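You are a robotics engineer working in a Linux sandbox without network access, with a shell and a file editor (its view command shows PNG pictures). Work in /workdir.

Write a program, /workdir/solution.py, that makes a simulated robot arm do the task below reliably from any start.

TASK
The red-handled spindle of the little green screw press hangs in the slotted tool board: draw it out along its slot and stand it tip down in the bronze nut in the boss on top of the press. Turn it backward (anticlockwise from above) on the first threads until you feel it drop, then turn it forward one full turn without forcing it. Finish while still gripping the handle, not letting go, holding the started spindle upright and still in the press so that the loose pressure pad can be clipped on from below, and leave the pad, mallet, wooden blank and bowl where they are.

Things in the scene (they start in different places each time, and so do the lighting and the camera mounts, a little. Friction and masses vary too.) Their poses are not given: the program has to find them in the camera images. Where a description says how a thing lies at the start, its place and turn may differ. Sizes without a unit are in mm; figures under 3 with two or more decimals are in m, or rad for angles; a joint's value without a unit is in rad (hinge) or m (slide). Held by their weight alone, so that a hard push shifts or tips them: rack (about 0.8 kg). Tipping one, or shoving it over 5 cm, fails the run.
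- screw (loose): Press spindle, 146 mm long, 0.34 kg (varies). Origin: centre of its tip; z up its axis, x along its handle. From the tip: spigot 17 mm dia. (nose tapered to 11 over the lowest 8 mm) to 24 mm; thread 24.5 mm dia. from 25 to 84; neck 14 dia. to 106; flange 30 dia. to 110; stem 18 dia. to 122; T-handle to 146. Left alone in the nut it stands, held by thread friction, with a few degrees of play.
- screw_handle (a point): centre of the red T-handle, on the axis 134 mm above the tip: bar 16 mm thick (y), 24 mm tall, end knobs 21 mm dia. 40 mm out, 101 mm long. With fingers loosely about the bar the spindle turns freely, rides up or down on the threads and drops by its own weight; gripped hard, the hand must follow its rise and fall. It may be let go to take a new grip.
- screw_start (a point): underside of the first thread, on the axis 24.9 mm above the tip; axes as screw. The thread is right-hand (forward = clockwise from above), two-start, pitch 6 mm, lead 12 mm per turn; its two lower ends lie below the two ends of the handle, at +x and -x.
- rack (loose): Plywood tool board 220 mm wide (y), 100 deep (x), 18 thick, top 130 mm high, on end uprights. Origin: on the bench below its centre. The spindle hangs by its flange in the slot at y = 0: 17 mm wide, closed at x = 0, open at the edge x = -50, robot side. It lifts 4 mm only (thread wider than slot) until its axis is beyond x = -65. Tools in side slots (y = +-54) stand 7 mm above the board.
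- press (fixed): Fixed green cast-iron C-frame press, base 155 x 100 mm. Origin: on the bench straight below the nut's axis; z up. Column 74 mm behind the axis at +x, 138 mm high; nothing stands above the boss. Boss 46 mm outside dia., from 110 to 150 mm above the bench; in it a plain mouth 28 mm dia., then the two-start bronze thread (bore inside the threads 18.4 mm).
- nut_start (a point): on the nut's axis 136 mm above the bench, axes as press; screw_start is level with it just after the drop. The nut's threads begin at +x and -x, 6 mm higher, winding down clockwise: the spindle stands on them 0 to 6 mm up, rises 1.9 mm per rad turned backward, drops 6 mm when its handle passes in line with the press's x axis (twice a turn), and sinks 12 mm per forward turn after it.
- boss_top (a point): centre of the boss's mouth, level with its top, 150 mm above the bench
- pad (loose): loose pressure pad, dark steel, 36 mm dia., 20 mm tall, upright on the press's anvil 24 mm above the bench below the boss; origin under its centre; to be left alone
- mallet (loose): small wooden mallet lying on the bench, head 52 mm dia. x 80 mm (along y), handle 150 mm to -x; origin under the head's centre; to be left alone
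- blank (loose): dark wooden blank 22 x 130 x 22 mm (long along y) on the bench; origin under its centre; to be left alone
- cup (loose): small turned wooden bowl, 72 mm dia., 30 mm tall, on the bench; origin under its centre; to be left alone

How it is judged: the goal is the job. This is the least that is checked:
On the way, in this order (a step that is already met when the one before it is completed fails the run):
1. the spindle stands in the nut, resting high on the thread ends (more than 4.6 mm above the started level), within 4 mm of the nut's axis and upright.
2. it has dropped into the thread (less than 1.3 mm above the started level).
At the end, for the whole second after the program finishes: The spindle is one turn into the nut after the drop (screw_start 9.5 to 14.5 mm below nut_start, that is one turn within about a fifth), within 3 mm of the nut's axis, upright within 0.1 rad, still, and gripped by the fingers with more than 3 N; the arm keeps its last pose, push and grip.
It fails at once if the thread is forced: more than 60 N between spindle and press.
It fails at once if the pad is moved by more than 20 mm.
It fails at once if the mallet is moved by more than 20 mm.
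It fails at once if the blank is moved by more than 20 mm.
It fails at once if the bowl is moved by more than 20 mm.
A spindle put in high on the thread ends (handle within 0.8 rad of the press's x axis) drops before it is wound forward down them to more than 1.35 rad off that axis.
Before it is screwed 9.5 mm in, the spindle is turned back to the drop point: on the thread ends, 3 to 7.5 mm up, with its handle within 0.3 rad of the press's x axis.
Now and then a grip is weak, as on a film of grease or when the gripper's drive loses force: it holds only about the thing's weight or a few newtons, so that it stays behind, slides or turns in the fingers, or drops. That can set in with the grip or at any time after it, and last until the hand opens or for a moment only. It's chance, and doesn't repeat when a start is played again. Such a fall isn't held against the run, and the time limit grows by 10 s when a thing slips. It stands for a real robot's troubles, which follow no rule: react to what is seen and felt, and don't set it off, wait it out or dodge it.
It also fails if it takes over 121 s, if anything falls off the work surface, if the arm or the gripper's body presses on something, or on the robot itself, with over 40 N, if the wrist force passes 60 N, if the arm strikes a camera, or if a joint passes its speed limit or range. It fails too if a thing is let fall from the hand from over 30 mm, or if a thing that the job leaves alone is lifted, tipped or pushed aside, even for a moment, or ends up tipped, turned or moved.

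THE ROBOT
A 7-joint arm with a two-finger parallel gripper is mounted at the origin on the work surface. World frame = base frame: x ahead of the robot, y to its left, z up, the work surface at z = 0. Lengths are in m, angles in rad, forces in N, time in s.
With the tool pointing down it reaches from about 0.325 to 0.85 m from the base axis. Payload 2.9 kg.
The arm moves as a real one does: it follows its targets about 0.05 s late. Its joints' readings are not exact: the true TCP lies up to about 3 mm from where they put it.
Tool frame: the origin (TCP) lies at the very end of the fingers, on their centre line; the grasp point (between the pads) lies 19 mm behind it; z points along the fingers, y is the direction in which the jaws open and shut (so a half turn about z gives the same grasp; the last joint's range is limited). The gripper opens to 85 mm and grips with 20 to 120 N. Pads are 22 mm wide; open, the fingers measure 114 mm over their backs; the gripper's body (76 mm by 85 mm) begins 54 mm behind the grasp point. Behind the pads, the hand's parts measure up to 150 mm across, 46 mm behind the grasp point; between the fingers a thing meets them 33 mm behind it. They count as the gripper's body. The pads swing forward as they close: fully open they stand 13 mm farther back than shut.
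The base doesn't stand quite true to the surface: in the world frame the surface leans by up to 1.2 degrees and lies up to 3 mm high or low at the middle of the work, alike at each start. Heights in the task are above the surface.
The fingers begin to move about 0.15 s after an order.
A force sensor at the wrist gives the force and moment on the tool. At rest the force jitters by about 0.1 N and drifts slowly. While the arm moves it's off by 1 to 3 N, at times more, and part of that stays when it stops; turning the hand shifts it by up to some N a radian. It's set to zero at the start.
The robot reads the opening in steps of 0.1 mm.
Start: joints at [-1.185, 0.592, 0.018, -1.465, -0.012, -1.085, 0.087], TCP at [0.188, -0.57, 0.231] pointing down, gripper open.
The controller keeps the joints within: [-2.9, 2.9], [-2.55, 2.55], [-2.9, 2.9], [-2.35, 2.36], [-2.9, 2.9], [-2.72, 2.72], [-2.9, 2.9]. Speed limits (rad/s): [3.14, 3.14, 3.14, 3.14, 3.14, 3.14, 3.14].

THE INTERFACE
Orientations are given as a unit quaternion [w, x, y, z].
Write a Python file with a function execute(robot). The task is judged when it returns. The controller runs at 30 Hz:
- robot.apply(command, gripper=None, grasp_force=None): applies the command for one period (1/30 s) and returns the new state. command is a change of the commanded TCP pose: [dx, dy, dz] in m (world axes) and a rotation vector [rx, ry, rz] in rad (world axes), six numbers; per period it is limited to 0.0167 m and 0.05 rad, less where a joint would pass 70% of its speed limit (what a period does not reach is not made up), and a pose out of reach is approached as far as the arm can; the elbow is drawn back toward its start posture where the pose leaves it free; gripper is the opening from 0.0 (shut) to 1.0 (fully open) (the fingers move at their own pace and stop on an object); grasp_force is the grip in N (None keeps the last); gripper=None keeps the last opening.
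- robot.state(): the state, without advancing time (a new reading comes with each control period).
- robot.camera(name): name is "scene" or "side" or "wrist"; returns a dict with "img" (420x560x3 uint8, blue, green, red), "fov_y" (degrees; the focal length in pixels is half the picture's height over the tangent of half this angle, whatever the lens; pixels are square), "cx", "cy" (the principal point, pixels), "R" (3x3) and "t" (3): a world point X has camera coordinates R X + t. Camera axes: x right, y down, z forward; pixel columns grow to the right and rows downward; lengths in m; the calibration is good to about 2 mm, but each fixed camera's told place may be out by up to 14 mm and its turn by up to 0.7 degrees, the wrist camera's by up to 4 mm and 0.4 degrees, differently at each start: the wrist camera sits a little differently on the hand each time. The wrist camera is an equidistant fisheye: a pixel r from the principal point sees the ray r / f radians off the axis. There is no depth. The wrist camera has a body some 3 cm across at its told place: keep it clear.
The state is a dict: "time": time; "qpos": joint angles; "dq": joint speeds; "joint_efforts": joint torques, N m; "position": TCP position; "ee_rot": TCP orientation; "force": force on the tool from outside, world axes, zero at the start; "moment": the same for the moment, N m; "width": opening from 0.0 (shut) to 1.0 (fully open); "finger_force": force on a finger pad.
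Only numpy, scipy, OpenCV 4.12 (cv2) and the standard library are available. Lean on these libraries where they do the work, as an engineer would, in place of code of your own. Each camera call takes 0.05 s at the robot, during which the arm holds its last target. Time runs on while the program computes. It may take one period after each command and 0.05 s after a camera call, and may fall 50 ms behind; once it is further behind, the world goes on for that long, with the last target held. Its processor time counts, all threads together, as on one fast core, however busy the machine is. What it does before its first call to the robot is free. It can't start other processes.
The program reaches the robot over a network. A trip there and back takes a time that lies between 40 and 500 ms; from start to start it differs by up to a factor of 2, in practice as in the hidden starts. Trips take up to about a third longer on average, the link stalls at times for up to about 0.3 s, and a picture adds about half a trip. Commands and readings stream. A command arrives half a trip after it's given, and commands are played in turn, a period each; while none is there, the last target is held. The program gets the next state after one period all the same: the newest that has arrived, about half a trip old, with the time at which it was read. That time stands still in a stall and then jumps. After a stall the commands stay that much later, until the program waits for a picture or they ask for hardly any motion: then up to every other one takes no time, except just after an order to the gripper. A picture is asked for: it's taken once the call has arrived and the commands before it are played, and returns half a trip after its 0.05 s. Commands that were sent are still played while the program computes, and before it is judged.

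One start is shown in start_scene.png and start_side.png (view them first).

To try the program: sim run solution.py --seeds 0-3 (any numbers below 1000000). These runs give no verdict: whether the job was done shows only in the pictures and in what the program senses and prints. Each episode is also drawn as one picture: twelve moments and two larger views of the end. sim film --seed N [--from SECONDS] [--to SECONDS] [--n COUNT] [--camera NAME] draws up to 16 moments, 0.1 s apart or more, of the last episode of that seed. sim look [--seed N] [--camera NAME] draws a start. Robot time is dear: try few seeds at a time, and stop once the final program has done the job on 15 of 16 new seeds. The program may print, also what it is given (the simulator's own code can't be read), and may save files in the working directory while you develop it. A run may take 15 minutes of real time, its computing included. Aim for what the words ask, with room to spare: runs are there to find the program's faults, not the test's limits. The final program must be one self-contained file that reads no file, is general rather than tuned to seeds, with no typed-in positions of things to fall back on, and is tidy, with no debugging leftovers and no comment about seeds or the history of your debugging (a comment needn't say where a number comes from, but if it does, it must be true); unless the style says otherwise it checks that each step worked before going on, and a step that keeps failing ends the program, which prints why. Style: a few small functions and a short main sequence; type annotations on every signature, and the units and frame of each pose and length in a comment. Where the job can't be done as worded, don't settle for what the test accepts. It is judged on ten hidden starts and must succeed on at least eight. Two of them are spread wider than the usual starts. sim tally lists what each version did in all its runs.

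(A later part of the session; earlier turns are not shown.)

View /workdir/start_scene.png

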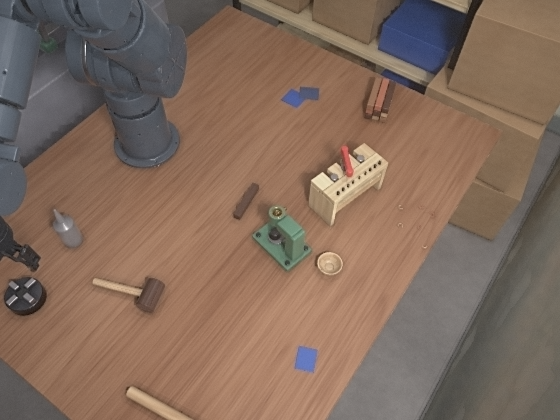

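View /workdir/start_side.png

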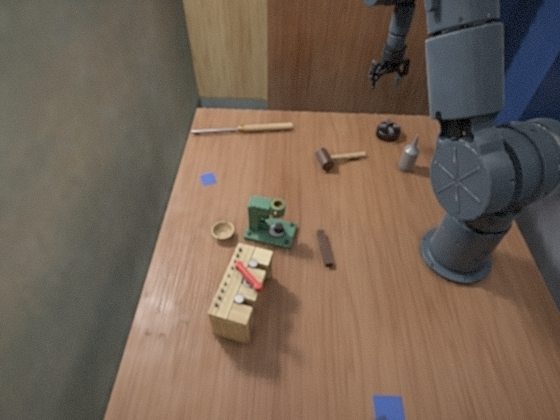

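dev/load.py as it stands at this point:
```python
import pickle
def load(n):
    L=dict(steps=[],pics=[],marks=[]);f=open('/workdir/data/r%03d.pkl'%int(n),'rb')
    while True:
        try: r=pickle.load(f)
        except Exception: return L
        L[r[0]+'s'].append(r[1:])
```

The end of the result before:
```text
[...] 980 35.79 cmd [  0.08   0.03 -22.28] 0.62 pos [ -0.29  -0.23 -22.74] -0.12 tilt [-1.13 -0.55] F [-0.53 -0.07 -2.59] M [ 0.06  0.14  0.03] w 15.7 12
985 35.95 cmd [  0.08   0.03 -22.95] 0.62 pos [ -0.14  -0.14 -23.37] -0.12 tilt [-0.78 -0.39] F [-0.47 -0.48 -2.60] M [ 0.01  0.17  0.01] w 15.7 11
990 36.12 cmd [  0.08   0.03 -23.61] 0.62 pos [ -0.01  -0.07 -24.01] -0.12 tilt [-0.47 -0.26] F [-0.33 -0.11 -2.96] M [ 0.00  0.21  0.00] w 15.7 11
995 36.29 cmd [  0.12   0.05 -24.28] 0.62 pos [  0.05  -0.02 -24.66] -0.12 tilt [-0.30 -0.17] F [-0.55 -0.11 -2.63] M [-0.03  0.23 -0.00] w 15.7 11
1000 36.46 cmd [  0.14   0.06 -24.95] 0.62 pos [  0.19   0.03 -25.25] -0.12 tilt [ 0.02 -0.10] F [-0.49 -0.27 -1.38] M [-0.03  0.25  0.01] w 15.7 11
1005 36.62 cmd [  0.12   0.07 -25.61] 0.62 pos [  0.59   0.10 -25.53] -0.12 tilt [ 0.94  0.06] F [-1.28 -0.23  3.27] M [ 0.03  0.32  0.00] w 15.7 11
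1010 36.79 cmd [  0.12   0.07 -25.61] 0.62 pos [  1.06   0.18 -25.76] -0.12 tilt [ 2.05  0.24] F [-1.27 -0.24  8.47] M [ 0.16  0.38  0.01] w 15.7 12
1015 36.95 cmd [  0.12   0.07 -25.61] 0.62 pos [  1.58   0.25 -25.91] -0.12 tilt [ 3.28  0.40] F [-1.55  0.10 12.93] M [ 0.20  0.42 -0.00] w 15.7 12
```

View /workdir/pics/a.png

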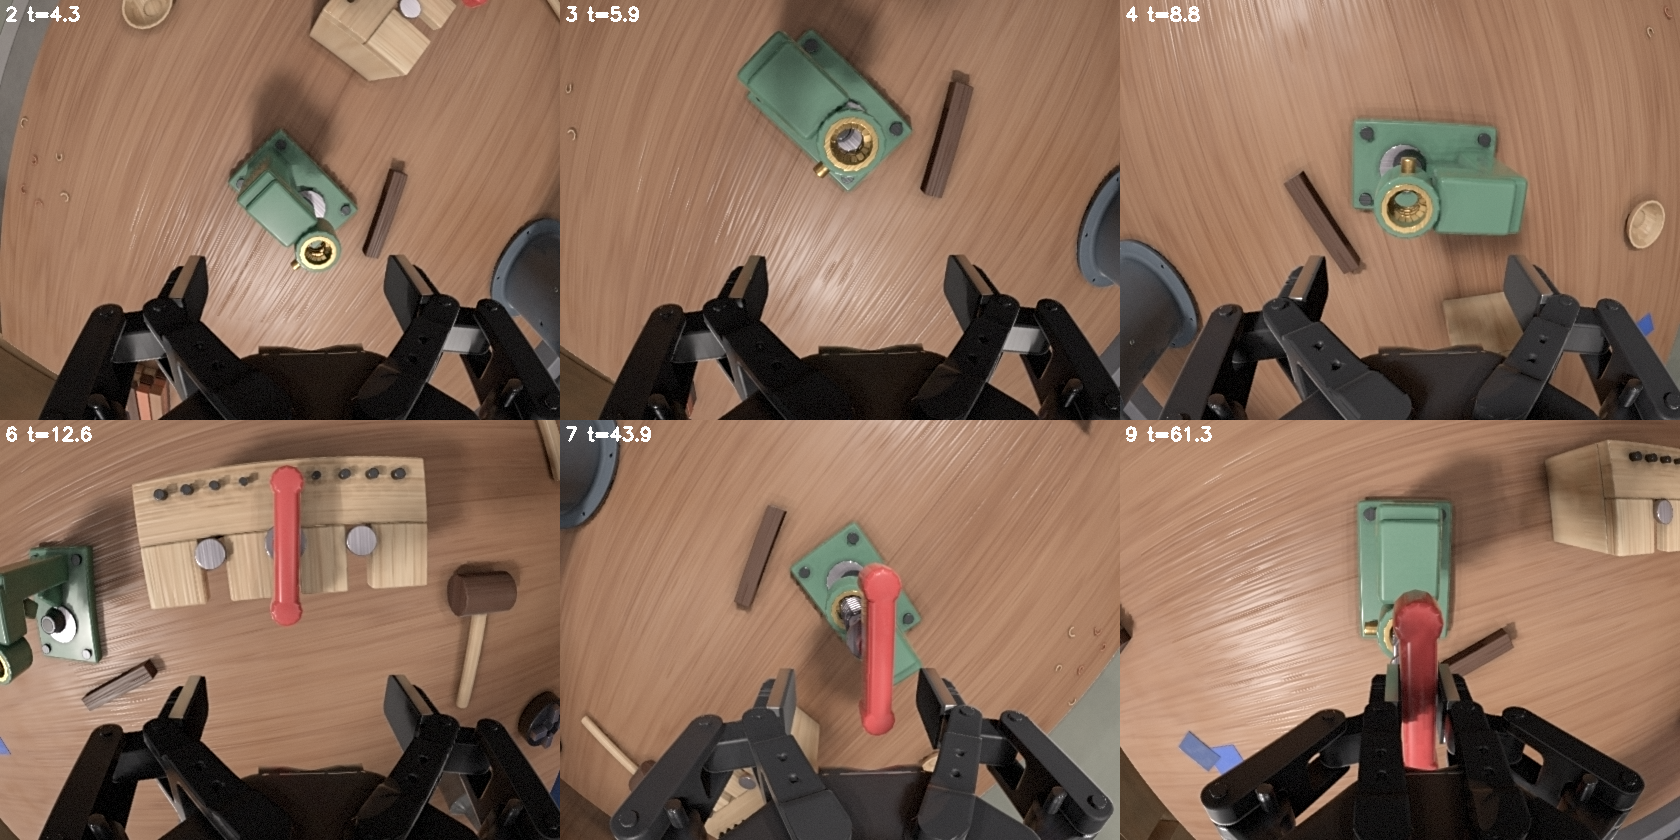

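```bash
cd /workdir; cat > dev/j.py <<'E'
import sys,numpy as np
from load import load
np.set_printoptions(precision=1,suppress=True,linewidth=200,floatmode='fixed',sign=' ')
L=load(sys.argv[1]);a,b,k=map(int,sys.argv[2:5]);S=L['steps'];C=np.cumsum([s[0] for s in S],0)
print(np.round(S[a][3]['qpos'],3).tolist(),S[a][3]['position']*1e3)
for i in range(a,b,k):
    s=S[i][3];print(i,'cmd',(C[i-9]-C[a-9])[:3]*1e3,'pos',(s['position']-S[a][3]['position'])*1e3,'q',(s['qpos']-S[a][3]['qpos'])[:6]*1e3,'tau',(s['joint_efforts']-S[a][3]['joint_efforts'])[[0,1,2,3,5]],'Fz %.1f'%s['force'][2])
E
python3 dev/j.py 2 300 580 5; python3 dev/j.py 3 420 600 5
```

```text
[0.249, 0.676, 0.044, -1.449, -0.032, -1.017, 0.339] [ 610.3  123.9  183.8]
300 cmd [ 0.0  0.0  0.0] pos [ 0.0  0.0  0.0] q [ 0.0  0.0  0.0  0.0  0.0  0.0] tau [ 0.0  0.0  0.0  0.0  0.0] Fz -0.1
305 cmd [ 0.0  0.3 -0.2] pos [ 0.2  0.1  0.2] q [ 0.0 -0.1  0.0  0.5  0.0 -0.3] tau [ 9.4  4.0 -2.2 -3.5  1.3] Fz 0.3
310 cmd [-1.3  0.9 -1.6] pos [ 0.2  0.1  0.2] q [ 0.0 -0.1  0.0  0.6 -0.0 -0.3] tau [ 35.0  -1.9 -13.6 -34.2  10.3] Fz 0.0
315 cmd [-4.2  1.4 -4.2] pos [-2.8 -0.1 -3.4] q [  1.1   0.0  -0.3 -10.8  -0.0   9.1] tau [ 50.9 -12.4 -30.9 -33.4  13.7] Fz 0.7
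320 cmd [-7.3  1.9 -7.0] pos [-7.1  0.2 -7.7] q [  8.7  -0.2  -6.1 -26.5   0.3  23.5] tau [ 46.1 -26.2 -28.0 -33.3  14.0] Fz 0.1
325 cmd [-10.5   2.4  -9.8] pos [-10.6   2.1  -9.8] q [ 15.2  -2.9 -11.2 -39.2   6.2  35.8] tau [ 45.0 -15.6 -28.9 -33.8  13.9] Fz 0.6
330 cmd [-13.9   2.8 -12.3] pos [-14.1   2.7 -11.9] q [ 20.1  -5.5 -15.6 -51.7   9.9  46.9] tau [ 45.6 -14.8 -28.6 -33.7  14.0] Fz 0.2
335 cmd [-17.2   2.9 -14.8] pos [-17.5   2.9 -14.6] q [ 24.0  -6.9 -19.4 -63.9  13.0  57.7] tau [ 45.7 -15.6 -28.8 -33.7  14.0] Fz 0.3
340 cmd [-20.5   2.7 -17.4] pos [-21.0   2.6 -17.4] q [ 27.5  -8.2 -23.3 -76.3  16.0  69.0] tau [ 45.9 -15.5 -28.9 -33.9  14.0] Fz 0.2
345 cmd [-23.7   2.5 -20.0] pos [-24.1   2.3 -19.9] q [ 30.6  -9.4 -26.7 -87.5  18.7  79.0] tau [ 46.0 -15.1 -28.9 -34.1  14.0] Fz -0.3
350 cmd [-27.0   2.2 -22.5] pos [-27.0   2.1 -22.2] q [ 33.6 -10.6 -29.9 -98.0  21.1  88.5] tau [ 46.0 -14.7 -29.0 -34.2  14.0] Fz 1.1
355 cmd [-30.3   1.9 -25.1] pos [-30.6   1.8 -25.0] q [  37.4  -11.9  -33.8 -110.8   24.1  100.0] tau [ 45.9 -14.4 -29.0 -34.4  14.0] Fz 0.2
360 cmd [-33.6   1.7 -27.6] pos [-33.8   1.6 -27.4] q [  40.6  -12.9  -37.2 -121.7   26.7  109.9] tau [ 45.9 -14.0 -29.1 -34.5  14.0] Fz -0.1
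365 cmd [-36.9   1.5 -30.1] pos [-37.3   1.4 -30.0] q [  44.3  -14.1  -40.9 -133.7   29.5  120.8] tau [ 45.9 -13.7 -29.1 -34.7  14.0] Fz 0.0
370 cmd [-40.2   1.3 -32.6] pos [-40.4   1.2 -32.4] q [  47.6  -15.0  -44.1 -144.3   32.1  130.4] tau [ 45.5 -13.0 -29.0 -34.0  13.8] Fz -0.8
375 cmd [-42.5   1.1 -34.3] pos [-42.6   1.0 -34.0] q [  50.2  -15.4  -46.7 -151.5   34.2  136.9] tau [ 45.0 -12.3 -28.9 -33.1  13.7] Fz -0.2
380 cmd [-42.9   1.1 -34.7] pos [-42.7   1.0 -34.0] q [  50.7  -15.5  -47.7 -151.8   34.9  137.4] tau [ 45.7  -9.4 -29.1 -32.4  13.7] Fz 0.1
385 cmd [-42.9   1.1 -34.7] pos [-42.8   0.9 -34.0] q [  51.2  -15.5  -48.4 -151.8   35.5  137.4] tau [ 45.7  -5.7 -29.1 -30.5  13.5] Fz 0.1
390 cmd [-42.9   1.1 -34.7] pos [-42.9   0.9 -33.9] q [  51.7  -15.5  -49.2 -151.8   36.1  137.4] tau [ 45.7  -0.7 -29.1 -27.9  13.2] Fz 0.2
395 cmd [-42.9   1.1 -34.7] pos [-43.0   0.9 -33.9] q [  52.1  -15.5  -49.9 -151.8   36.7  137.4] tau [ 45.9   4.8 -29.2 -25.6  13.1] Fz 0.1
400 cmd [-43.5   1.0 -35.1] pos [-43.2   1.0 -33.8] q [  53.1  -15.5  -51.0 -151.8   37.6  137.4] tau [ 45.6   7.9 -29.0 -32.8  15.7] Fz 0.2
405 cmd [-43.8   1.0 -35.4] pos [-42.4   1.4 -33.8] q [  53.9  -15.5  -51.8 -151.8   38.3  140.4] tau [ 45.6  14.7 -29.2 -35.0  13.2] Fz -0.2
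410 cmd [-43.8   1.0 -35.4] pos [-42.4   1.3 -33.7] q [  54.2  -15.5  -52.4 -151.8   38.7  140.4] tau [ 45.7  21.5 -29.2 -36.7  12.7] Fz 0.1
415 cmd [-43.8   1.0 -35.4] pos [-42.5   1.3 -33.7] q [  54.5  -15.5  -53.0 -151.8   39.2  140.4] tau [ 45.7  29.2 -29.2 -38.1  12.2] Fz 0.0
420 cmd [-43.8   1.0 -35.4] pos [-43.4   1.0 -34.1] q [  54.9  -15.4  -53.6 -153.3   39.7  140.3] tau [ 45.6  38.1 -29.1 -33.3  11.6] Fz -0.0
425 cmd [-43.8   1.0 -35.4] pos [-43.5   1.0 -34.1] q [  55.2  -15.5  -54.0 -153.3   40.0  140.4] tau [ 45.6  47.1 -29.2 -31.6  11.0] Fz 0.0
430 cmd [-43.8   1.0 -35.4] pos [-43.5   0.8 -34.0] q [  55.5  -15.6  -54.5 -153.3   40.1  140.5] tau [ 45.7  57.1 -29.1 -28.9  10.4] Fz -0.4
435 cmd [-43.8   1.0 -35.4] pos [-43.5   0.8 -34.0] q [  55.7  -15.5  -54.8 -153.2   40.1  140.5] tau [ 45.7  66.0 -29.3 -26.3   9.8] Fz 0.7
440 cmd [-43.8   1.0 -35.4] pos [-43.6   0.9 -34.0] q [  55.9  -15.5  -55.4 -153.2   41.5  140.5] tau [ 46.2  78.1 -28.8 -22.7   9.0] Fz 0.2
445 cmd [-43.8   1.0 -35.4] pos [-43.6   0.9 -34.0] q [  56.3  -15.3  -55.8 -153.0   41.5  140.4] tau [ 45.7  79.3 -28.9 -18.9   8.1] Fz 4.5
450 cmd [-43.8   1.0 -35.4] pos [-43.6   0.9 -34.1] q [  56.8  -14.8  -56.3 -152.4   41.5  140.0] tau [ 44.6  81.1 -28.4 -18.0   7.9] Fz 14.1
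455 cmd [-43.8   1.0 -35.3] pos [-43.6   0.9 -34.1] q [  57.2  -14.7  -56.7 -152.4   41.5  140.1] tau [ 45.1  78.4 -28.8 -19.6   8.1] Fz 13.1
460 cmd [-44.9   0.9 -35.2] pos [-43.6   0.9 -34.0] q [  58.4  -14.5  -58.2 -152.4   42.3  140.5] tau [ 46.0  53.4 -28.5 -35.5  10.2] Fz 9.8
465 cmd [-47.8   0.8 -34.8] pos [-44.9   0.8 -34.1] q [  61.2  -15.4  -61.1 -155.3   43.5  142.1] tau [ 45.9  16.2 -27.8 -42.8  13.9] Fz 19.4
470 cmd [-51.1   0.6 -34.3] pos [-45.4   0.7 -34.2] q [  64.5  -17.3  -64.5 -160.5   44.3  149.3] tau [ 45.5   4.6 -26.4 -48.3  10.8] Fz 30.5
475 cmd [-53.4   0.5 -33.9] pos [-48.1   0.5 -34.1] q [  66.7  -20.3  -66.3 -166.8   46.0  151.0] tau [ 45.2   9.7 -26.3 -44.7  11.4] Fz 26.5
480 cmd [-53.8   0.4 -33.9] pos [-48.4   0.5 -34.1] q [  67.1  -20.5  -66.8 -167.2   46.4  151.2] tau [ 46.0   7.7 -26.8 -45.0  11.3] Fz 26.4
485 cmd [-53.8   0.5 -33.5] pos [-48.5   0.5 -34.1] q [  67.3  -20.5  -67.2 -167.3   46.7  151.2] tau [ 45.9   5.4 -26.8 -43.8  10.6] Fz 26.4
490 cmd [-53.8   0.5 -33.2] pos [-48.5   0.5 -34.1] q [  67.6  -20.5  -67.6 -167.3   47.0  151.2] tau [ 45.9   3.1 -26.8 -42.5   9.8] Fz 25.9
495 cmd [-53.8   0.6 -32.9] pos [-49.1   0.4 -34.2] q [  68.0  -20.4  -68.0 -167.7   47.5  150.4] tau [ 46.2  -0.4 -26.6 -41.9   9.1] Fz 26.4
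500 cmd [-54.6   0.6 -32.6] pos [-50.0   0.3 -34.1] q [  68.9  -21.3  -69.0 -169.3   48.5  150.5] tau [ 48.4  -3.6 -27.5 -47.1  10.9] Fz 17.9
505 cmd [-58.5   0.4 -32.2] pos [-56.3  -0.0 -34.2] q [  73.7  -27.9  -72.6 -183.7   51.9  154.7] tau [ 47.1  -1.7 -27.6 -44.0  11.9] Fz 21.5
510 cmd [-64.2   0.1 -31.9] pos [-63.2  -0.3 -34.3] q [  79.8  -36.0  -77.1 -200.9   55.8  161.7] tau [ 46.4  -1.0 -27.8 -41.8  12.5] Fz 13.5
515 cmd [-70.0  -0.2 -31.5] pos [-69.6  -0.6 -34.3] q [  85.8  -43.7  -81.6 -217.4   59.6  169.0] tau [ 46.5  -2.6 -28.1 -41.0  12.7] Fz 11.7
520 cmd [-75.8  -0.5 -31.2] pos [-75.7  -0.9 -34.4] q [  91.6  -50.9  -85.9 -232.9   63.3  175.7] tau [ 46.4  -3.5 -28.4 -40.0  12.9] Fz 10.0
525 cmd [-81.6  -0.8 -30.8] pos [-82.3  -1.2 -34.4] q [  97.8  -58.4  -90.4 -249.2   67.1  182.6] tau [ 46.3  -4.6 -28.8 -38.9  13.1] Fz 5.9
530 cmd [-87.4  -1.1 -30.4] pos [-89.5  -1.6 -34.5] q [ 104.0  -66.7  -94.8 -267.1   71.4  190.1] tau [ 46.6 -16.2 -29.8 -37.1  13.6] Fz -1.9
535 cmd [-93.2  -1.4 -30.1] pos [-95.4  -1.8 -31.5] q [ 111.0  -81.4 -100.1 -286.0   75.1  199.2] tau [ 46.0  -4.7 -29.4 -35.6  13.8] Fz -2.5
540 cmd [-99.0  -1.8 -29.7] pos [-99.7  -1.9 -29.3] q [ 116.8  -91.9 -104.5 -299.5   78.1  206.1] tau [ 45.2  -0.3 -29.2 -34.8  13.8] Fz -2.5
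545 cmd [-102.9   -2.0  -29.5] pos [-103.3   -2.0  -28.7] q [ 121.3  -97.5 -108.0 -309.3   80.6  211.2] tau [ 44.2   2.5 -28.9 -33.5  13.8] Fz -2.9
550 cmd [-103.7   -2.1  -30.0] pos [-103.3   -2.1  -28.9] q [ 121.9  -97.5 -109.1 -310.2   81.5  213.1] tau [ 45.8  10.5 -29.5 -33.4  13.7] Fz -2.7
555 cmd [-103.7   -2.1  -30.0] pos [-103.4   -2.2  -28.9] q [ 122.4  -97.5 -110.0 -310.2   82.3  213.0] tau [ 45.8  18.6 -29.4 -31.5  13.6] Fz -2.9
560 cmd [-103.7   -2.1  -30.0] pos [-103.5   -2.2  -28.8] q [ 123.1  -97.5 -110.9 -310.2   82.8  213.0] tau [ 45.9   8.4 -29.6 -26.0  11.2] Fz -2.8
565 cmd [-103.7   -2.1  -21.2] pos [-107.0   -3.1  -23.5] q [ 124.0 -106.7 -112.0 -308.4   83.1  194.9] tau [ 47.5 -62.1 -31.3   8.6  -3.3] Fz -5.6
570 cmd [-103.7   -2.1   10.8] pos [-106.9   -1.4   14.8] q [ 126.0 -160.6 -114.6 -271.7   82.9  106.7] tau [ 45.1  -8.4 -28.3   3.1  -2.0] Fz -3.8
575 cmd [-103.7   -2.1   51.4] pos [-106.1   -0.8   51.8] q [ 126.3 -208.1 -115.0 -231.5   78.5   23.7] tau [ 41.1   9.3 -23.4   4.3  -1.6] Fz -0.4
[-0.263, 0.616, -0.067, -1.686, 0.052, -0.841, -0.125] [ 503.0 -209.2  154.9]
420 cmd [ 0.0  0.0  0.0] pos [ 0.0  0.0  0.0] q [ 0.0  0.0  0.0  0.0  0.0  0.0] tau [ 0.0  0.0  0.0  0.0  0.0] Fz 0.2
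425 cmd [-0.1  0.0 -0.1] pos [-0.2 -0.1  0.0] q [-0.3 -0.2  0.0 -0.4 -0.0  0.0] tau [ 0.1 -0.1  6.5 -1.1  0.7] Fz 0.5
430 cmd [-1.3  0.2 -1.0] pos [-1.1  0.1 -0.9] q [-0.3 -0.7  0.0 -4.7  0.0  4.6] tau [-0.1  0.4 11.1  1.1 -0.6] Fz -0.1
435 cmd [-1.3  0.2 -1.0] pos [-1.6  0.0 -1.0] q [-0.6 -0.9 -0.0 -5.6  0.0  4.8] tau [ 0.0  0.4 18.8  1.1 -0.5] Fz -0.3
440 cmd [-1.3  0.2 -1.0] pos [-0.9  1.2 -1.3] q [-0.8 -1.0  2.4 -5.6  0.0  4.8] tau [-0.6  0.1 14.4  1.1 -0.7] Fz -0.8
445 cmd [-1.3  0.2 -1.0] pos [-0.7  1.3 -1.3] q [-1.2 -1.2  3.2 -5.5 -0.0  4.8] tau [ 0.1  0.2 15.3  0.7 -0.9] Fz -0.5
450 cmd [-1.3  0.2 -1.0] pos [-0.6  0.9 -1.1] q [-1.5 -1.3  3.8 -5.6 -2.3  4.8] tau [ 0.1  0.3 15.3  0.0 -1.0] Fz -0.2
455 cmd [-1.3  0.2 -1.0] pos [-0.5  0.8 -1.1] q [-1.7 -1.4  4.2 -5.5 -2.9  4.8] tau [ 0.1  0.3 15.3 -0.8 -1.1] Fz -0.2
460 cmd [-1.3  0.2 -1.0] pos [-0.3  0.9 -0.9] q [-2.0 -1.8  4.7 -5.5 -3.0  4.8] tau [-0.0  1.5 15.3 -2.5 -1.1] Fz 1.3
465 cmd [-1.3  0.2 -1.0] pos [-0.3  0.9 -0.9] q [-2.3 -1.8  5.0 -5.5 -3.2  4.7] tau [-0.0  1.1 15.4 -4.1 -1.1] Fz 1.8
470 cmd [-1.3  0.2 -1.0] pos [-0.4  0.8 -0.9] q [-2.3 -2.1  5.6 -6.1 -4.5  5.1] tau [-0.8  1.3 14.9 -1.8 -1.2] Fz 5.4
475 cmd [-1.3  0.2 -1.0] pos [-0.4  0.8 -0.9] q [-2.5 -2.1  5.8 -6.1 -4.5  5.1] tau [-0.8  0.8 15.0 -2.3 -1.2] Fz 5.8
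480 cmd [-1.3  0.2 -1.0] pos [-0.4  0.8 -0.9] q [-2.7 -2.1  6.0 -6.1 -4.5  5.0] tau [-0.7  0.1 15.2 -2.6 -1.2] Fz 6.4
485 cmd [-1.6  0.2 -1.0] pos [-0.4  0.8 -1.0] q [-2.9 -2.2  6.1 -6.1 -4.5  5.0] tau [-0.6 -5.5 14.9 -5.6 -0.9] Fz 7.0
490 cmd [-3.4  0.5 -0.7] pos [-2.9  1.4 -1.0] q [ -3.0  -5.0   6.1 -11.8  -4.6   5.7] tau [ 1.7 -0.2  9.3 -2.6  0.3] Fz 5.4
495 cmd [-6.6  0.9 -0.2] pos [-6.1  2.4 -0.9] q [ -3.0 -10.0   6.0 -21.4  -4.5  10.0] tau [ 6.1  0.3 -2.6 -0.3 -0.1] Fz -2.8
500 cmd [-9.7  1.3  0.3] pos [-8.5  3.2 -0.7] q [ -3.0 -14.1   6.1 -28.7  -4.4  12.8] tau [ 10.9   0.8 -16.0   1.0  -0.1] Fz -2.9
505 cmd [-11.1   1.5   0.5] pos [-10.9   1.3   0.4] q [ -3.1 -17.5   1.8 -33.0  -4.4  15.0] tau [ 16.8   4.2 -11.9   1.0  -0.1] Fz -2.9
510 cmd [-11.3   1.4   0.6] pos [-11.1   1.3   0.4] q [ -3.0 -17.6   0.9 -33.1  -2.9  15.2] tau [ 19.4   3.0 -13.4   2.4  -0.4] Fz -2.7
515 cmd [-11.3   1.4   0.7] pos [-11.1   1.4   0.4] q [ -3.0 -17.6   0.4 -33.1  -1.6  15.2] tau [ 25.1   2.6 -13.4   3.6  -0.9] Fz -2.8
520 cmd [-11.2   1.6   0.7] pos [-11.2   1.4   0.4] q [ -3.0 -17.6   0.2 -33.1  -1.1  15.2] tau [ 31.6   1.6 -13.5   4.3  -1.2] Fz -2.7
525 cmd [-11.3   1.8   0.8] pos [-11.2   1.5   0.4] q [ -3.0 -17.6   0.0 -33.1  -0.8  15.2] tau [ 39.4  -2.0 -13.7   3.7  -1.3] Fz -2.8
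530 cmd [-13.1   2.2   0.8] pos [-12.5   1.6   0.6] q [ -3.0 -19.1  -0.9 -35.4   0.1  15.4] tau [ 51.6  -7.3 -14.8  -3.5   1.7] Fz -3.3
535 cmd [-18.2   3.0   0.8] pos [-17.3   2.9   0.9] q [ -0.4 -26.7  -4.6 -50.2   2.7  23.7] tau [ 45.5   0.2 -14.0  -0.8   0.0] Fz -1.5
540 cmd [-24.0   4.0   0.8] pos [-23.0   4.4   1.1] q [  2.2 -34.9  -8.9 -66.3   5.6  31.6] tau [ 45.8   3.2 -13.5  -0.8  -0.0] Fz -2.2
545 cmd [-29.8   5.0   0.8] pos [-28.5   5.6   0.9] q [  4.0 -41.5 -12.7 -81.0   8.5  39.2] tau [ 45.6   2.5 -13.7  -0.8   0.0] Fz -2.4
550 cmd [-35.6   5.7   0.7] pos [-34.7   6.3   0.7] q [  5.2 -48.8 -17.2 -97.0  11.5  47.4] tau [ 46.0   3.5 -13.5  -1.1   0.0] Fz -3.1
555 cmd [-41.4   6.4   0.6] pos [-40.5   7.0   0.6] q [   6.2  -55.8  -21.5 -112.0   14.5   55.2] tau [ 46.0   4.4 -13.5  -1.2   0.0] Fz -2.6
560 cmd [-47.3   7.0   0.6] pos [-46.1   7.5   0.5] q [   7.0  -62.4  -25.6 -126.0   17.4   62.4] tau [ 46.1   5.3 -13.4  -1.4   0.0] Fz -1.9
565 cmd [-53.1   7.6   0.6] pos [-52.2   8.2   0.5] q [   8.1  -69.8  -30.2 -141.4   20.5   70.1] tau [ 46.1   6.3 -13.4  -1.5   0.0] Fz -2.4
570 cmd [-59.0   8.3   0.6] pos [-57.8   8.9   0.5] q [   9.2  -76.4  -34.4 -155.2   23.4   77.0] tau [ 46.1   7.3 -13.3  -1.6   0.0] Fz -3.2
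575 cmd [-64.1   8.9   0.6] pos [-62.8   9.5   0.6] q [  10.3  -82.3  -38.4 -167.4   26.0   82.9] tau [ 45.9  11.6 -12.8  -0.1  -0.1] Fz -1.7
580 cmd [-65.9   9.1   0.6] pos [-65.4   9.8   0.7] q [  11.2  -85.6  -41.0 -173.9   27.8   86.2] tau [ 45.8  13.8 -12.6   0.2  -0.1] Fz -2.5
585 cmd [-66.0   9.1   0.6] pos [-65.5   9.9   0.7] q [  11.7  -85.5  -41.7 -173.8   28.5   86.3] tau [ 45.9  20.2 -13.2   1.7  -0.3] Fz -2.5
590 cmd [-66.0   9.1   0.6] pos [-65.6   9.9   0.8] q [  12.3  -85.5  -42.6 -173.8   29.1   86.3] tau [ 46.0  26.9 -13.1   4.0  -0.5] Fz -2.4
595 cmd [-66.0   9.1   3.4] pos [-65.7   9.8   0.9] q [  13.0  -85.6  -43.6 -173.9   29.5   86.3] tau [ 47.2 -18.0 -14.0  18.5  -9.7] Fz -3.1
```

```bash
cd /workdir; python3 dev/j.py 1 770 1100 8; python3 dev/j.py 2 860 1090 6
```

```text
[-0.396, 0.757, 0.073, -1.355, -0.058, -1.032, -0.07] [ 599.2 -271.9  160.9]
770 cmd [ 0.0  0.0  0.0] pos [ 0.0  0.0  0.0] q [ 0.0  0.0  0.0  0.0  0.0  0.0] tau [ 0.0  0.0  0.0  0.0  0.0] Fz 0.1
778 cmd [ 0.0  0.0  0.0] pos [-0.0 -0.0  0.0] q [ 0.0 -0.0 -0.0 -0.0  0.0  0.0] tau [ 2.6  1.6 -1.0  1.1 -0.3] Fz 0.1
786 cmd [ 0.0  0.0  0.0] pos [-0.0 -0.0  0.0] q [-0.0 -0.0 -0.0 -0.0  0.0  0.0] tau [ 5.2  3.2 -1.8  2.2 -0.7] Fz 0.2
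794 cmd [ 0.0  0.0 -0.5] pos [-0.0  0.0  0.0] q [ 0.0 -0.0 -0.0 -0.0  0.0  0.0] tau [ 8.3 11.6 -3.1  1.5  0.3] Fz 0.2
802 cmd [ 0.0  0.0 -1.3] pos [-0.0  0.0  0.0] q [ 0.0 -0.0 -0.0 -0.0  0.0  0.0] tau [11.5 27.1 -4.7 -1.6  3.4] Fz 0.2
810 cmd [ 0.0  0.0 -2.1] pos [-0.0  0.0  0.0] q [ 0.0 -0.0 -0.0 -0.0  0.0  0.0] tau [15.3 51.0 -7.0 -7.1  8.5] Fz 0.2
818 cmd [ 0.0  0.0 -2.9] pos [ 0.7 -0.3  0.0] q [-0.0 -0.1 -0.1 -0.2 -0.0  2.3] tau [ 19.2  80.6  -9.4 -14.3  11.4] Fz 0.6
826 cmd [ 0.0  0.0 -3.7] pos [ 1.5 -0.6 -0.3] q [ 0.2  1.0 -0.2  1.0 -0.2  3.6] tau [ 20.9  80.9 -10.6 -18.8  13.0] Fz 16.6
834 cmd [ 0.0  0.0 -4.1] pos [ 1.5 -0.6 -0.4] q [ 0.2  1.2 -0.2  1.1 -0.2  3.7] tau [ 21.0  81.3 -10.7 -19.3  13.6] Fz 16.9
842 cmd [ 0.0  0.0 -4.1] pos [ 1.5 -0.6 -0.4] q [ 0.2  1.2 -0.2  1.1 -0.2  3.7] tau [ 21.0  81.3 -10.7 -19.3  13.6] Fz 16.7
850 cmd [ 0.0  0.0 -4.0] pos [ 1.5 -0.6 -0.4] q [ 0.2  1.2 -0.2  1.1 -0.2  3.7] tau [ 20.8  78.6 -10.6 -18.8  13.2] Fz 16.7
858 cmd [ 0.0  0.0 -3.2] pos [ 1.5 -0.6 -0.4] q [ 0.2  1.2 -0.2  1.1 -0.2  3.7] tau [ 20.5  71.9 -10.1 -16.9  11.7] Fz 16.7
866 cmd [ 0.0  0.0 -2.4] pos [ 1.5 -0.6 -0.4] q [ 0.2  1.2 -0.2  1.1 -0.2  3.7] tau [ 20.1  65.5  -9.6 -15.0  10.1] Fz 16.7
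874 cmd [ 0.0  0.0 -1.6] pos [ 1.5 -0.6 -0.4] q [ 0.2  1.2 -0.2  1.1 -0.2  3.7] tau [ 19.8  59.0  -9.2 -13.1   8.5] Fz 16.7
882 cmd [ 0.0  0.0 -0.8] pos [ 1.5 -0.6 -0.4] q [ 0.2  1.2 -0.2  1.1 -0.2  3.7] tau [ 19.4  52.8  -8.7 -11.2   7.0] Fz 16.7
890 cmd [ 0.0  0.0  0.0] pos [ 1.5 -0.6 -0.4] q [ 0.2  1.2 -0.2  1.1 -0.2  3.7] tau [19.0 46.3 -8.2 -9.3  5.4] Fz 16.7
898 cmd [ 0.0  0.0  0.8] pos [ 1.5 -0.6 -0.4] q [ 0.2  1.2 -0.2  1.1 -0.2  3.7] tau [18.6 39.7 -7.7 -7.4  3.8] Fz 16.7
906 cmd [ 0.0  0.0  1.6] pos [ 1.5 -0.6 -0.4] q [ 0.2  1.2 -0.2  1.1 -0.2  3.7] tau [18.3 33.4 -7.2 -5.5  2.3] Fz 16.7
914 cmd [ 0.0  0.0  2.4] pos [ 1.5 -0.6 -0.4] q [ 0.2  1.2 -0.2  1.1 -0.2  3.7] tau [17.8 26.8 -6.6 -3.5  0.7] Fz 16.7
922 cmd [ 0.0  0.0  3.2] pos [ 1.5 -0.6 -0.4] q [ 0.2  1.2 -0.2  1.1 -0.2  3.7] tau [17.4 20.4 -6.1 -1.6 -0.9] Fz 16.6
930 cmd [ 0.0  0.0  3.4] pos [ 1.5 -0.6 -0.4] q [ 0.2  1.2 -0.2  1.1 -0.2  3.6] tau [17.4 20.8 -6.0 -1.5 -1.2] Fz 17.4
938 cmd [ 0.0  0.0  3.4] pos [ 1.6 -0.6 -0.4] q [ 0.2  1.2 -0.2  1.1 -0.2  3.7] tau [17.3 20.7 -5.9 -1.5 -1.2] Fz 16.9
946 cmd [ 0.0  0.0  3.4] pos [ 1.5 -0.6 -0.4] q [ 0.2  1.2 -0.2  1.1 -0.2  3.7] tau [17.3 20.7 -5.9 -1.6 -1.2] Fz 16.9
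954 cmd [ 0.0  0.0  3.4] pos [ 1.6 -0.6 -0.4] q [ 0.2  1.2 -0.2  1.1 -0.2  3.6] tau [17.2 20.7 -5.8 -1.6 -1.1] Fz 17.0
962 cmd [ 0.0  0.0  3.4] pos [ 1.5 -0.6 -0.4] q [ 0.2  1.2 -0.2  1.1 -0.2  3.6] tau [17.2 20.6 -5.7 -1.6 -1.1] Fz 17.0
970 cmd [ 0.0  0.0  3.4] pos [ 1.5 -0.6 -0.4] q [ 0.2  1.2 -0.2  1.1 -0.2  3.7] tau [17.2 20.6 -5.7 -1.6 -1.1] Fz 17.0
978 cmd [ 0.0  0.0  3.4] pos [ 1.5 -0.6 -0.4] q [ 0.2  1.2 -0.2  1.1 -0.2  3.7] tau [17.1 20.6 -5.6 -1.6 -1.2] Fz 17.0
986 cmd [ 0.0  0.0  3.4] pos [ 1.5 -0.6 -0.4] q [ 0.2  1.2 -0.2  1.1 -0.2  3.6] tau [17.1 20.5 -5.6 -1.6 -1.1] Fz 17.0
994 cmd [ 0.0  0.0  3.4] pos [ 1.5 -0.6 -0.4] q [ 0.2  1.2 -0.2  1.1 -0.2  3.7] tau [17.1 20.5 -5.6 -1.7 -1.1] Fz 17.0
1002 cmd [ 0.0  0.0  3.4] pos [ 1.5 -0.6 -0.4] q [ 0.2  1.2 -0.2  1.1 -0.2  3.6] tau [17.0 20.5 -5.5 -1.7 -1.1] Fz 16.9
1010 cmd [ 0.0  0.0  3.5] pos [ 1.5 -0.6 -0.4] q [ 0.2  1.2 -0.2  1.1 -0.2  3.6] tau [16.9 17.9 -5.4 -1.1 -1.5] Fz 17.1
1018 cmd [ 0.0  0.0  4.3] pos [ 1.5 -0.6 -0.4] q [ 0.2  1.2 -0.2  1.1 -0.2  3.7] tau [16.5 11.7 -4.9  0.8 -3.0] Fz 17.0
1026 cmd [ 0.0  0.0  5.1] pos [ 1.5 -0.6 -0.3] q [ 0.1  1.6 -0.1  2.3 -0.2  2.1] tau [16.1  5.1 -4.4 -1.6 -2.7] Fz 10.8
1034 cmd [ 0.0  0.0  5.9] pos [ 1.6 -0.6 -0.3] q [ 0.1  1.7 -0.1  2.5 -0.1  1.9] tau [15.7 -1.2 -3.9 -1.0 -4.2] Fz 9.7
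1042 cmd [ 0.0  0.0  6.7] pos [ 1.5 -0.6 -0.3] q [ 0.1  2.0 -0.1  3.1 -0.1  0.7] tau [15.3 -7.8 -3.3 -0.9 -4.1] Fz 6.0
1050 cmd [ 0.0  0.0  7.5] pos [ 0.5 -0.3 -0.2] q [-0.0  2.2  0.0  3.8 -0.1 -2.9] tau [ 14.3 -27.7  -1.4  -0.2  -4.2] Fz 1.5
1058 cmd [ 0.0  0.0  8.3] pos [-0.5  0.2  5.6] q [  0.0  -5.9   0.3   5.3   0.4 -12.9] tau [ 11.8 -20.7   4.7   3.5  -3.7] Fz -9.9
1066 cmd [ 0.0  0.0  9.0] pos [-0.3 -0.0  8.6] q [  0.0  -9.6   0.2   7.2   0.4 -17.2] tau [  8.6 -22.5  10.8   4.4  -3.1] Fz -9.7
1074 cmd [ 0.0  0.0  9.0] pos [ 0.1  0.6  8.9] q [ -0.0 -10.1   1.7   7.6   0.2 -18.1] tau [  5.9 -23.3   9.0   4.6  -2.9] Fz -8.9
1082 cmd [ 0.0  0.0  9.0] pos [ 0.2  0.6  8.9] q [ -0.1 -10.1   1.7   7.6   0.2 -18.1] tau [  3.3 -23.5   9.6   4.7  -2.8] Fz -9.0
1090 cmd [ 0.0  0.0  9.0] pos [ 0.2  0.6  9.0] q [ -0.1 -10.1   1.7   7.7   0.2 -18.1] tau [  0.5 -23.5  10.2   4.9  -2.9] Fz -8.6
1098 cmd [ 0.0  0.0  9.0] pos [ 0.2  0.6  9.0] q [ -0.1 -10.1   1.7   7.6   0.2 -18.1] tau [ -2.3 -23.6  10.8   5.1  -2.9] Fz -8.6
[-0.176, 0.592, 0.022, -1.416, -0.014, -1.133, 0.879] [ 591.6 -144.0  247.4]
860 cmd [ 0.0  0.0  0.0] pos [ 0.0  0.0  0.0] q [ 0.0  0.0  0.0  0.0  0.0  0.0] tau [ 0.0  0.0  0.0  0.0  0.0] Fz -2.7
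866 cmd [-0.0  0.0 -0.8] pos [-0.2 -0.0 -1.8] q [-0.4  2.2  0.6 -1.4 -0.5  2.0] tau [  0.3 -11.4  -0.0   0.1  -0.2] Fz -2.8
872 cmd [-0.0  0.0 -1.6] pos [-0.2 -0.0 -2.3] q [-0.7  2.3  1.1 -2.6 -0.8  3.7] tau [ 0.1 -9.2  0.1 -0.2 -0.1] Fz -3.2
878 cmd [-0.0  0.0 -2.4] pos [-0.1  0.0 -2.8] q [-1.0  2.4  1.6 -3.9 -1.1  5.5] tau [ 0.1 -5.5  0.1 -0.1 -0.1] Fz -2.8
884 cmd [-0.0  0.0 -3.2] pos [-0.0  0.0 -3.2] q [-1.2  2.4  2.0 -5.1 -1.3  7.2] tau [ 0.1  1.3  0.1 -0.1 -0.0] Fz -3.1
890 cmd [-0.0  0.0 -4.0] pos [ 0.1 -0.2 -4.0] q [-1.4  3.5  2.3 -5.3 -2.0  8.5] tau [-0.2 -5.9  0.6 -2.4  0.5] Fz 5.0
896 cmd [-0.0  0.0 -4.8] pos [ 0.4 -0.5 -4.1] q [-1.7  3.4  2.4 -5.9 -2.6 10.0] tau [-0.3 -2.1  1.1 -3.0  0.5] Fz 10.1
902 cmd [-0.0  0.0 -4.9] pos [ 0.4 -0.5 -4.2] q [-1.9  3.4  2.8 -6.0 -2.9 10.1] tau [-0.3 -3.4  1.0 -3.6  0.6] Fz 10.4
908 cmd [-0.0  0.0 -4.9] pos [ 0.5 -0.6 -4.2] q [-2.2  3.4  3.2 -6.0 -3.3 10.1] tau [-0.3 -4.4  1.1 -4.1  0.6] Fz 10.4
914 cmd [-0.0  0.0 -4.9] pos [ 0.7 -1.1 -4.3] q [-5.6  2.8  8.5 -7.0 -7.6 10.1] tau [ -0.6 -25.4   2.2  -5.7   1.2] Fz 19.9
920 cmd [-0.0  0.0 -4.9] pos [ 1.2 -2.0 -4.8] q [-12.1   2.0  18.1  -8.7 -15.1  10.2] tau [ -0.1 -45.8   3.5  -9.7   1.9] Fz 29.5
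926 cmd [-0.0  0.0 -4.6] pos [ 1.3 -2.6 -5.9] q [-18.5   1.9  27.5 -11.1 -21.7  10.5] tau [  0.5 -69.7   4.2 -10.6   1.4] Fz 32.3
932 cmd [-0.0  0.0 -3.7] pos [ 1.5 -2.6 -6.7] q [-24.0   1.2  36.4 -13.4 -26.8  10.6] tau [  0.5 -78.9   3.9 -10.7  -0.2] Fz 29.2
938 cmd [-0.0  0.0 -2.5] pos [ 1.5 -2.4 -6.4] q [-29.8  -1.9  45.6 -16.8 -31.6  10.7] tau [  0.4 -80.9   4.0  -8.0  -2.4] Fz 20.5
944 cmd [-0.0  0.0 -1.5] pos [ 1.6 -2.2 -6.2] q [-34.8  -4.2  53.5 -19.4 -35.9  10.7] tau [  0.9 -83.1   3.6  -6.7  -3.9] Fz 17.1
950 cmd [-0.0  0.0 -0.9] pos [ 1.7 -2.1 -6.0] q [-39.2  -6.3  60.5 -21.8 -39.7  10.7] tau [  0.9 -84.2   3.5  -6.2  -4.6] Fz 15.8
956 cmd [-0.0  0.0 -0.6] pos [ 1.7 -2.1 -5.9] q [-43.4  -8.3  67.3 -24.2 -43.4  10.8] tau [  0.9 -84.7   3.5  -5.9  -4.8] Fz 14.8
962 cmd [-0.0  0.0 -0.4] pos [ 1.7 -2.0 -5.9] q [-47.2 -10.0  73.2 -26.4 -46.7  10.8] tau [  0.9 -85.2   3.5  -5.7  -5.0] Fz 13.5
968 cmd [-0.0  0.0 -0.2] pos [ 1.7 -1.9 -5.8] q [-51.1 -11.7  79.4 -28.7 -50.1  11.0] tau [  0.8 -85.5   3.4  -5.6  -4.9] Fz 12.9
974 cmd [-0.0  0.0 -0.1] pos [ 0.8 -0.8 -7.4] q [-54.2 -11.7  85.1 -32.5 -51.8  11.4] tau [   0.3 -100.8    2.1   -2.3   -5.5] Fz -2.5
980 cmd [-0.0  0.0 -0.1] pos [ 0.6 -0.1 -4.5] q [-57.3 -18.9  90.7 -36.0 -53.4  10.8] tau [  0.2 -94.8   2.2  -0.5  -9.9] Fz -2.4
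986 cmd [-0.0  0.0 -0.6] pos [ 1.0 -0.1 -1.9] q [-57.6 -23.3  91.2 -36.2 -53.7  10.5] tau [ 26.4 -85.6 -21.4   4.8 -11.8] Fz -3.1
992 cmd [-0.0  0.0 -1.4] pos [-0.1 -2.6 -1.6] q [-57.0 -23.2  85.6 -36.1 -52.8  10.9] tau [ 49.0 -66.0 -27.4  12.6 -12.6] Fz -3.2
998 cmd [-0.0  0.0 -2.2] pos [-0.9 -1.3 -1.2] q [-49.7 -23.2  76.7 -36.0 -47.3  11.2] tau [ 45.5 -31.0 -27.6  23.0 -12.6] Fz -3.4
1004 cmd [-0.0  0.0 -3.0] pos [-1.5 -0.5 -1.0] q [-45.0 -23.2  70.8 -35.8 -43.7  11.4] tau [ 45.8   3.2 -27.3  33.8 -11.6] Fz -2.7
1010 cmd [-0.0  0.0 -3.8] pos [-1.1 -0.2 -3.4] q [-41.5 -17.1  65.9 -32.4 -40.5  11.5] tau [ 46.5  -9.0 -27.2  30.9  -9.4] Fz -2.9
1016 cmd [-0.0  0.0 -4.6] pos [-1.4  0.0 -5.2] q [-38.7 -13.1  61.6 -30.8 -37.6  11.5] tau [ 46.4  -8.0 -27.3  31.0  -6.1] Fz -3.0
1022 cmd [-0.0  0.0 -5.4] pos [-1.7  0.2 -5.8] q [-36.0 -11.3  57.6 -29.9 -35.1  11.5] tau [ 46.2  -6.3 -27.5  30.7  -1.5] Fz -2.2
1028 cmd [-0.0  0.0 -6.2] pos [-1.3  0.3 -6.8] q [-33.7  -9.4  54.0 -29.8 -32.9  14.6] tau [ 46.0  -6.6 -27.4  31.3  -0.7] Fz -2.3
1034 cmd [-0.0  0.0 -7.0] pos [-1.1  0.2 -7.6] q [-31.8  -7.8  50.9 -29.9 -31.2  17.2] tau [ 46.0  -6.7 -27.5  33.1  -0.3] Fz -1.8
1040 cmd [-0.0  0.0 -7.8] pos [-0.9  0.1 -8.8] q [-29.7  -5.7  47.4 -30.0 -29.2  20.2] tau [ 45.3 -11.0 -26.5  36.0  -0.5] Fz -3.8
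1046 cmd [-0.0  0.0 -8.6] pos [-0.3 -0.3 -8.3] q [-29.4  -5.6  46.6 -28.4 -29.1  20.2] tau [ 48.0  -2.7 -28.2  32.2   1.0] Fz -4.8
1052 cmd [-0.0  0.0 -9.4] pos [ 0.0 -0.1 -9.1] q [-26.9  -4.0  42.9 -28.4 -26.8  22.9] tau [ 46.4  -7.8 -27.0  31.6   0.1] Fz -3.7
1058 cmd [ -0.0   0.0 -10.2] pos [  0.1   0.0 -10.3] q [-25.2  -1.9  40.6 -28.3 -25.3  24.6] tau [ 46.5  -8.8 -27.4  30.7  -0.2] Fz -2.9
1064 cmd [ -0.0   0.0 -11.0] pos [  0.1  -0.0 -10.8] q [-23.6  -0.8  37.9 -28.2 -23.8  26.1] tau [ 46.4  -7.6 -27.4  29.3  -0.1] Fz -1.6
1070 cmd [ -0.1  -0.0 -11.8] pos [  0.2  -0.2 -11.0] q [-22.2  -0.0  35.5 -27.9 -22.6  27.2] tau [ 46.1  -4.7 -27.1  26.9   0.4] Fz 3.2
1076 cmd [ -0.2  -0.0 -12.6] pos [  0.5  -0.3 -11.2] q [-20.7   0.8  33.1 -27.4 -21.4  28.4] tau [ 45.9  -2.0 -26.7  24.6   0.8] Fz 9.4
1082 cmd [ -0.2   0.0 -13.0] pos [  0.8  -0.5 -11.4] q [-19.4   1.4  30.9 -27.1 -20.5  29.9] tau [ 45.7   0.3 -26.5  23.5   0.9] Fz 12.6
1088 cmd [ -0.2   0.0 -13.0] pos [  0.1  -0.1 -12.9] q [-18.4   3.3  29.4 -28.3 -19.0  31.1] tau [ 46.3  -4.2 -27.3  25.5   0.7] Fz -0.6
```

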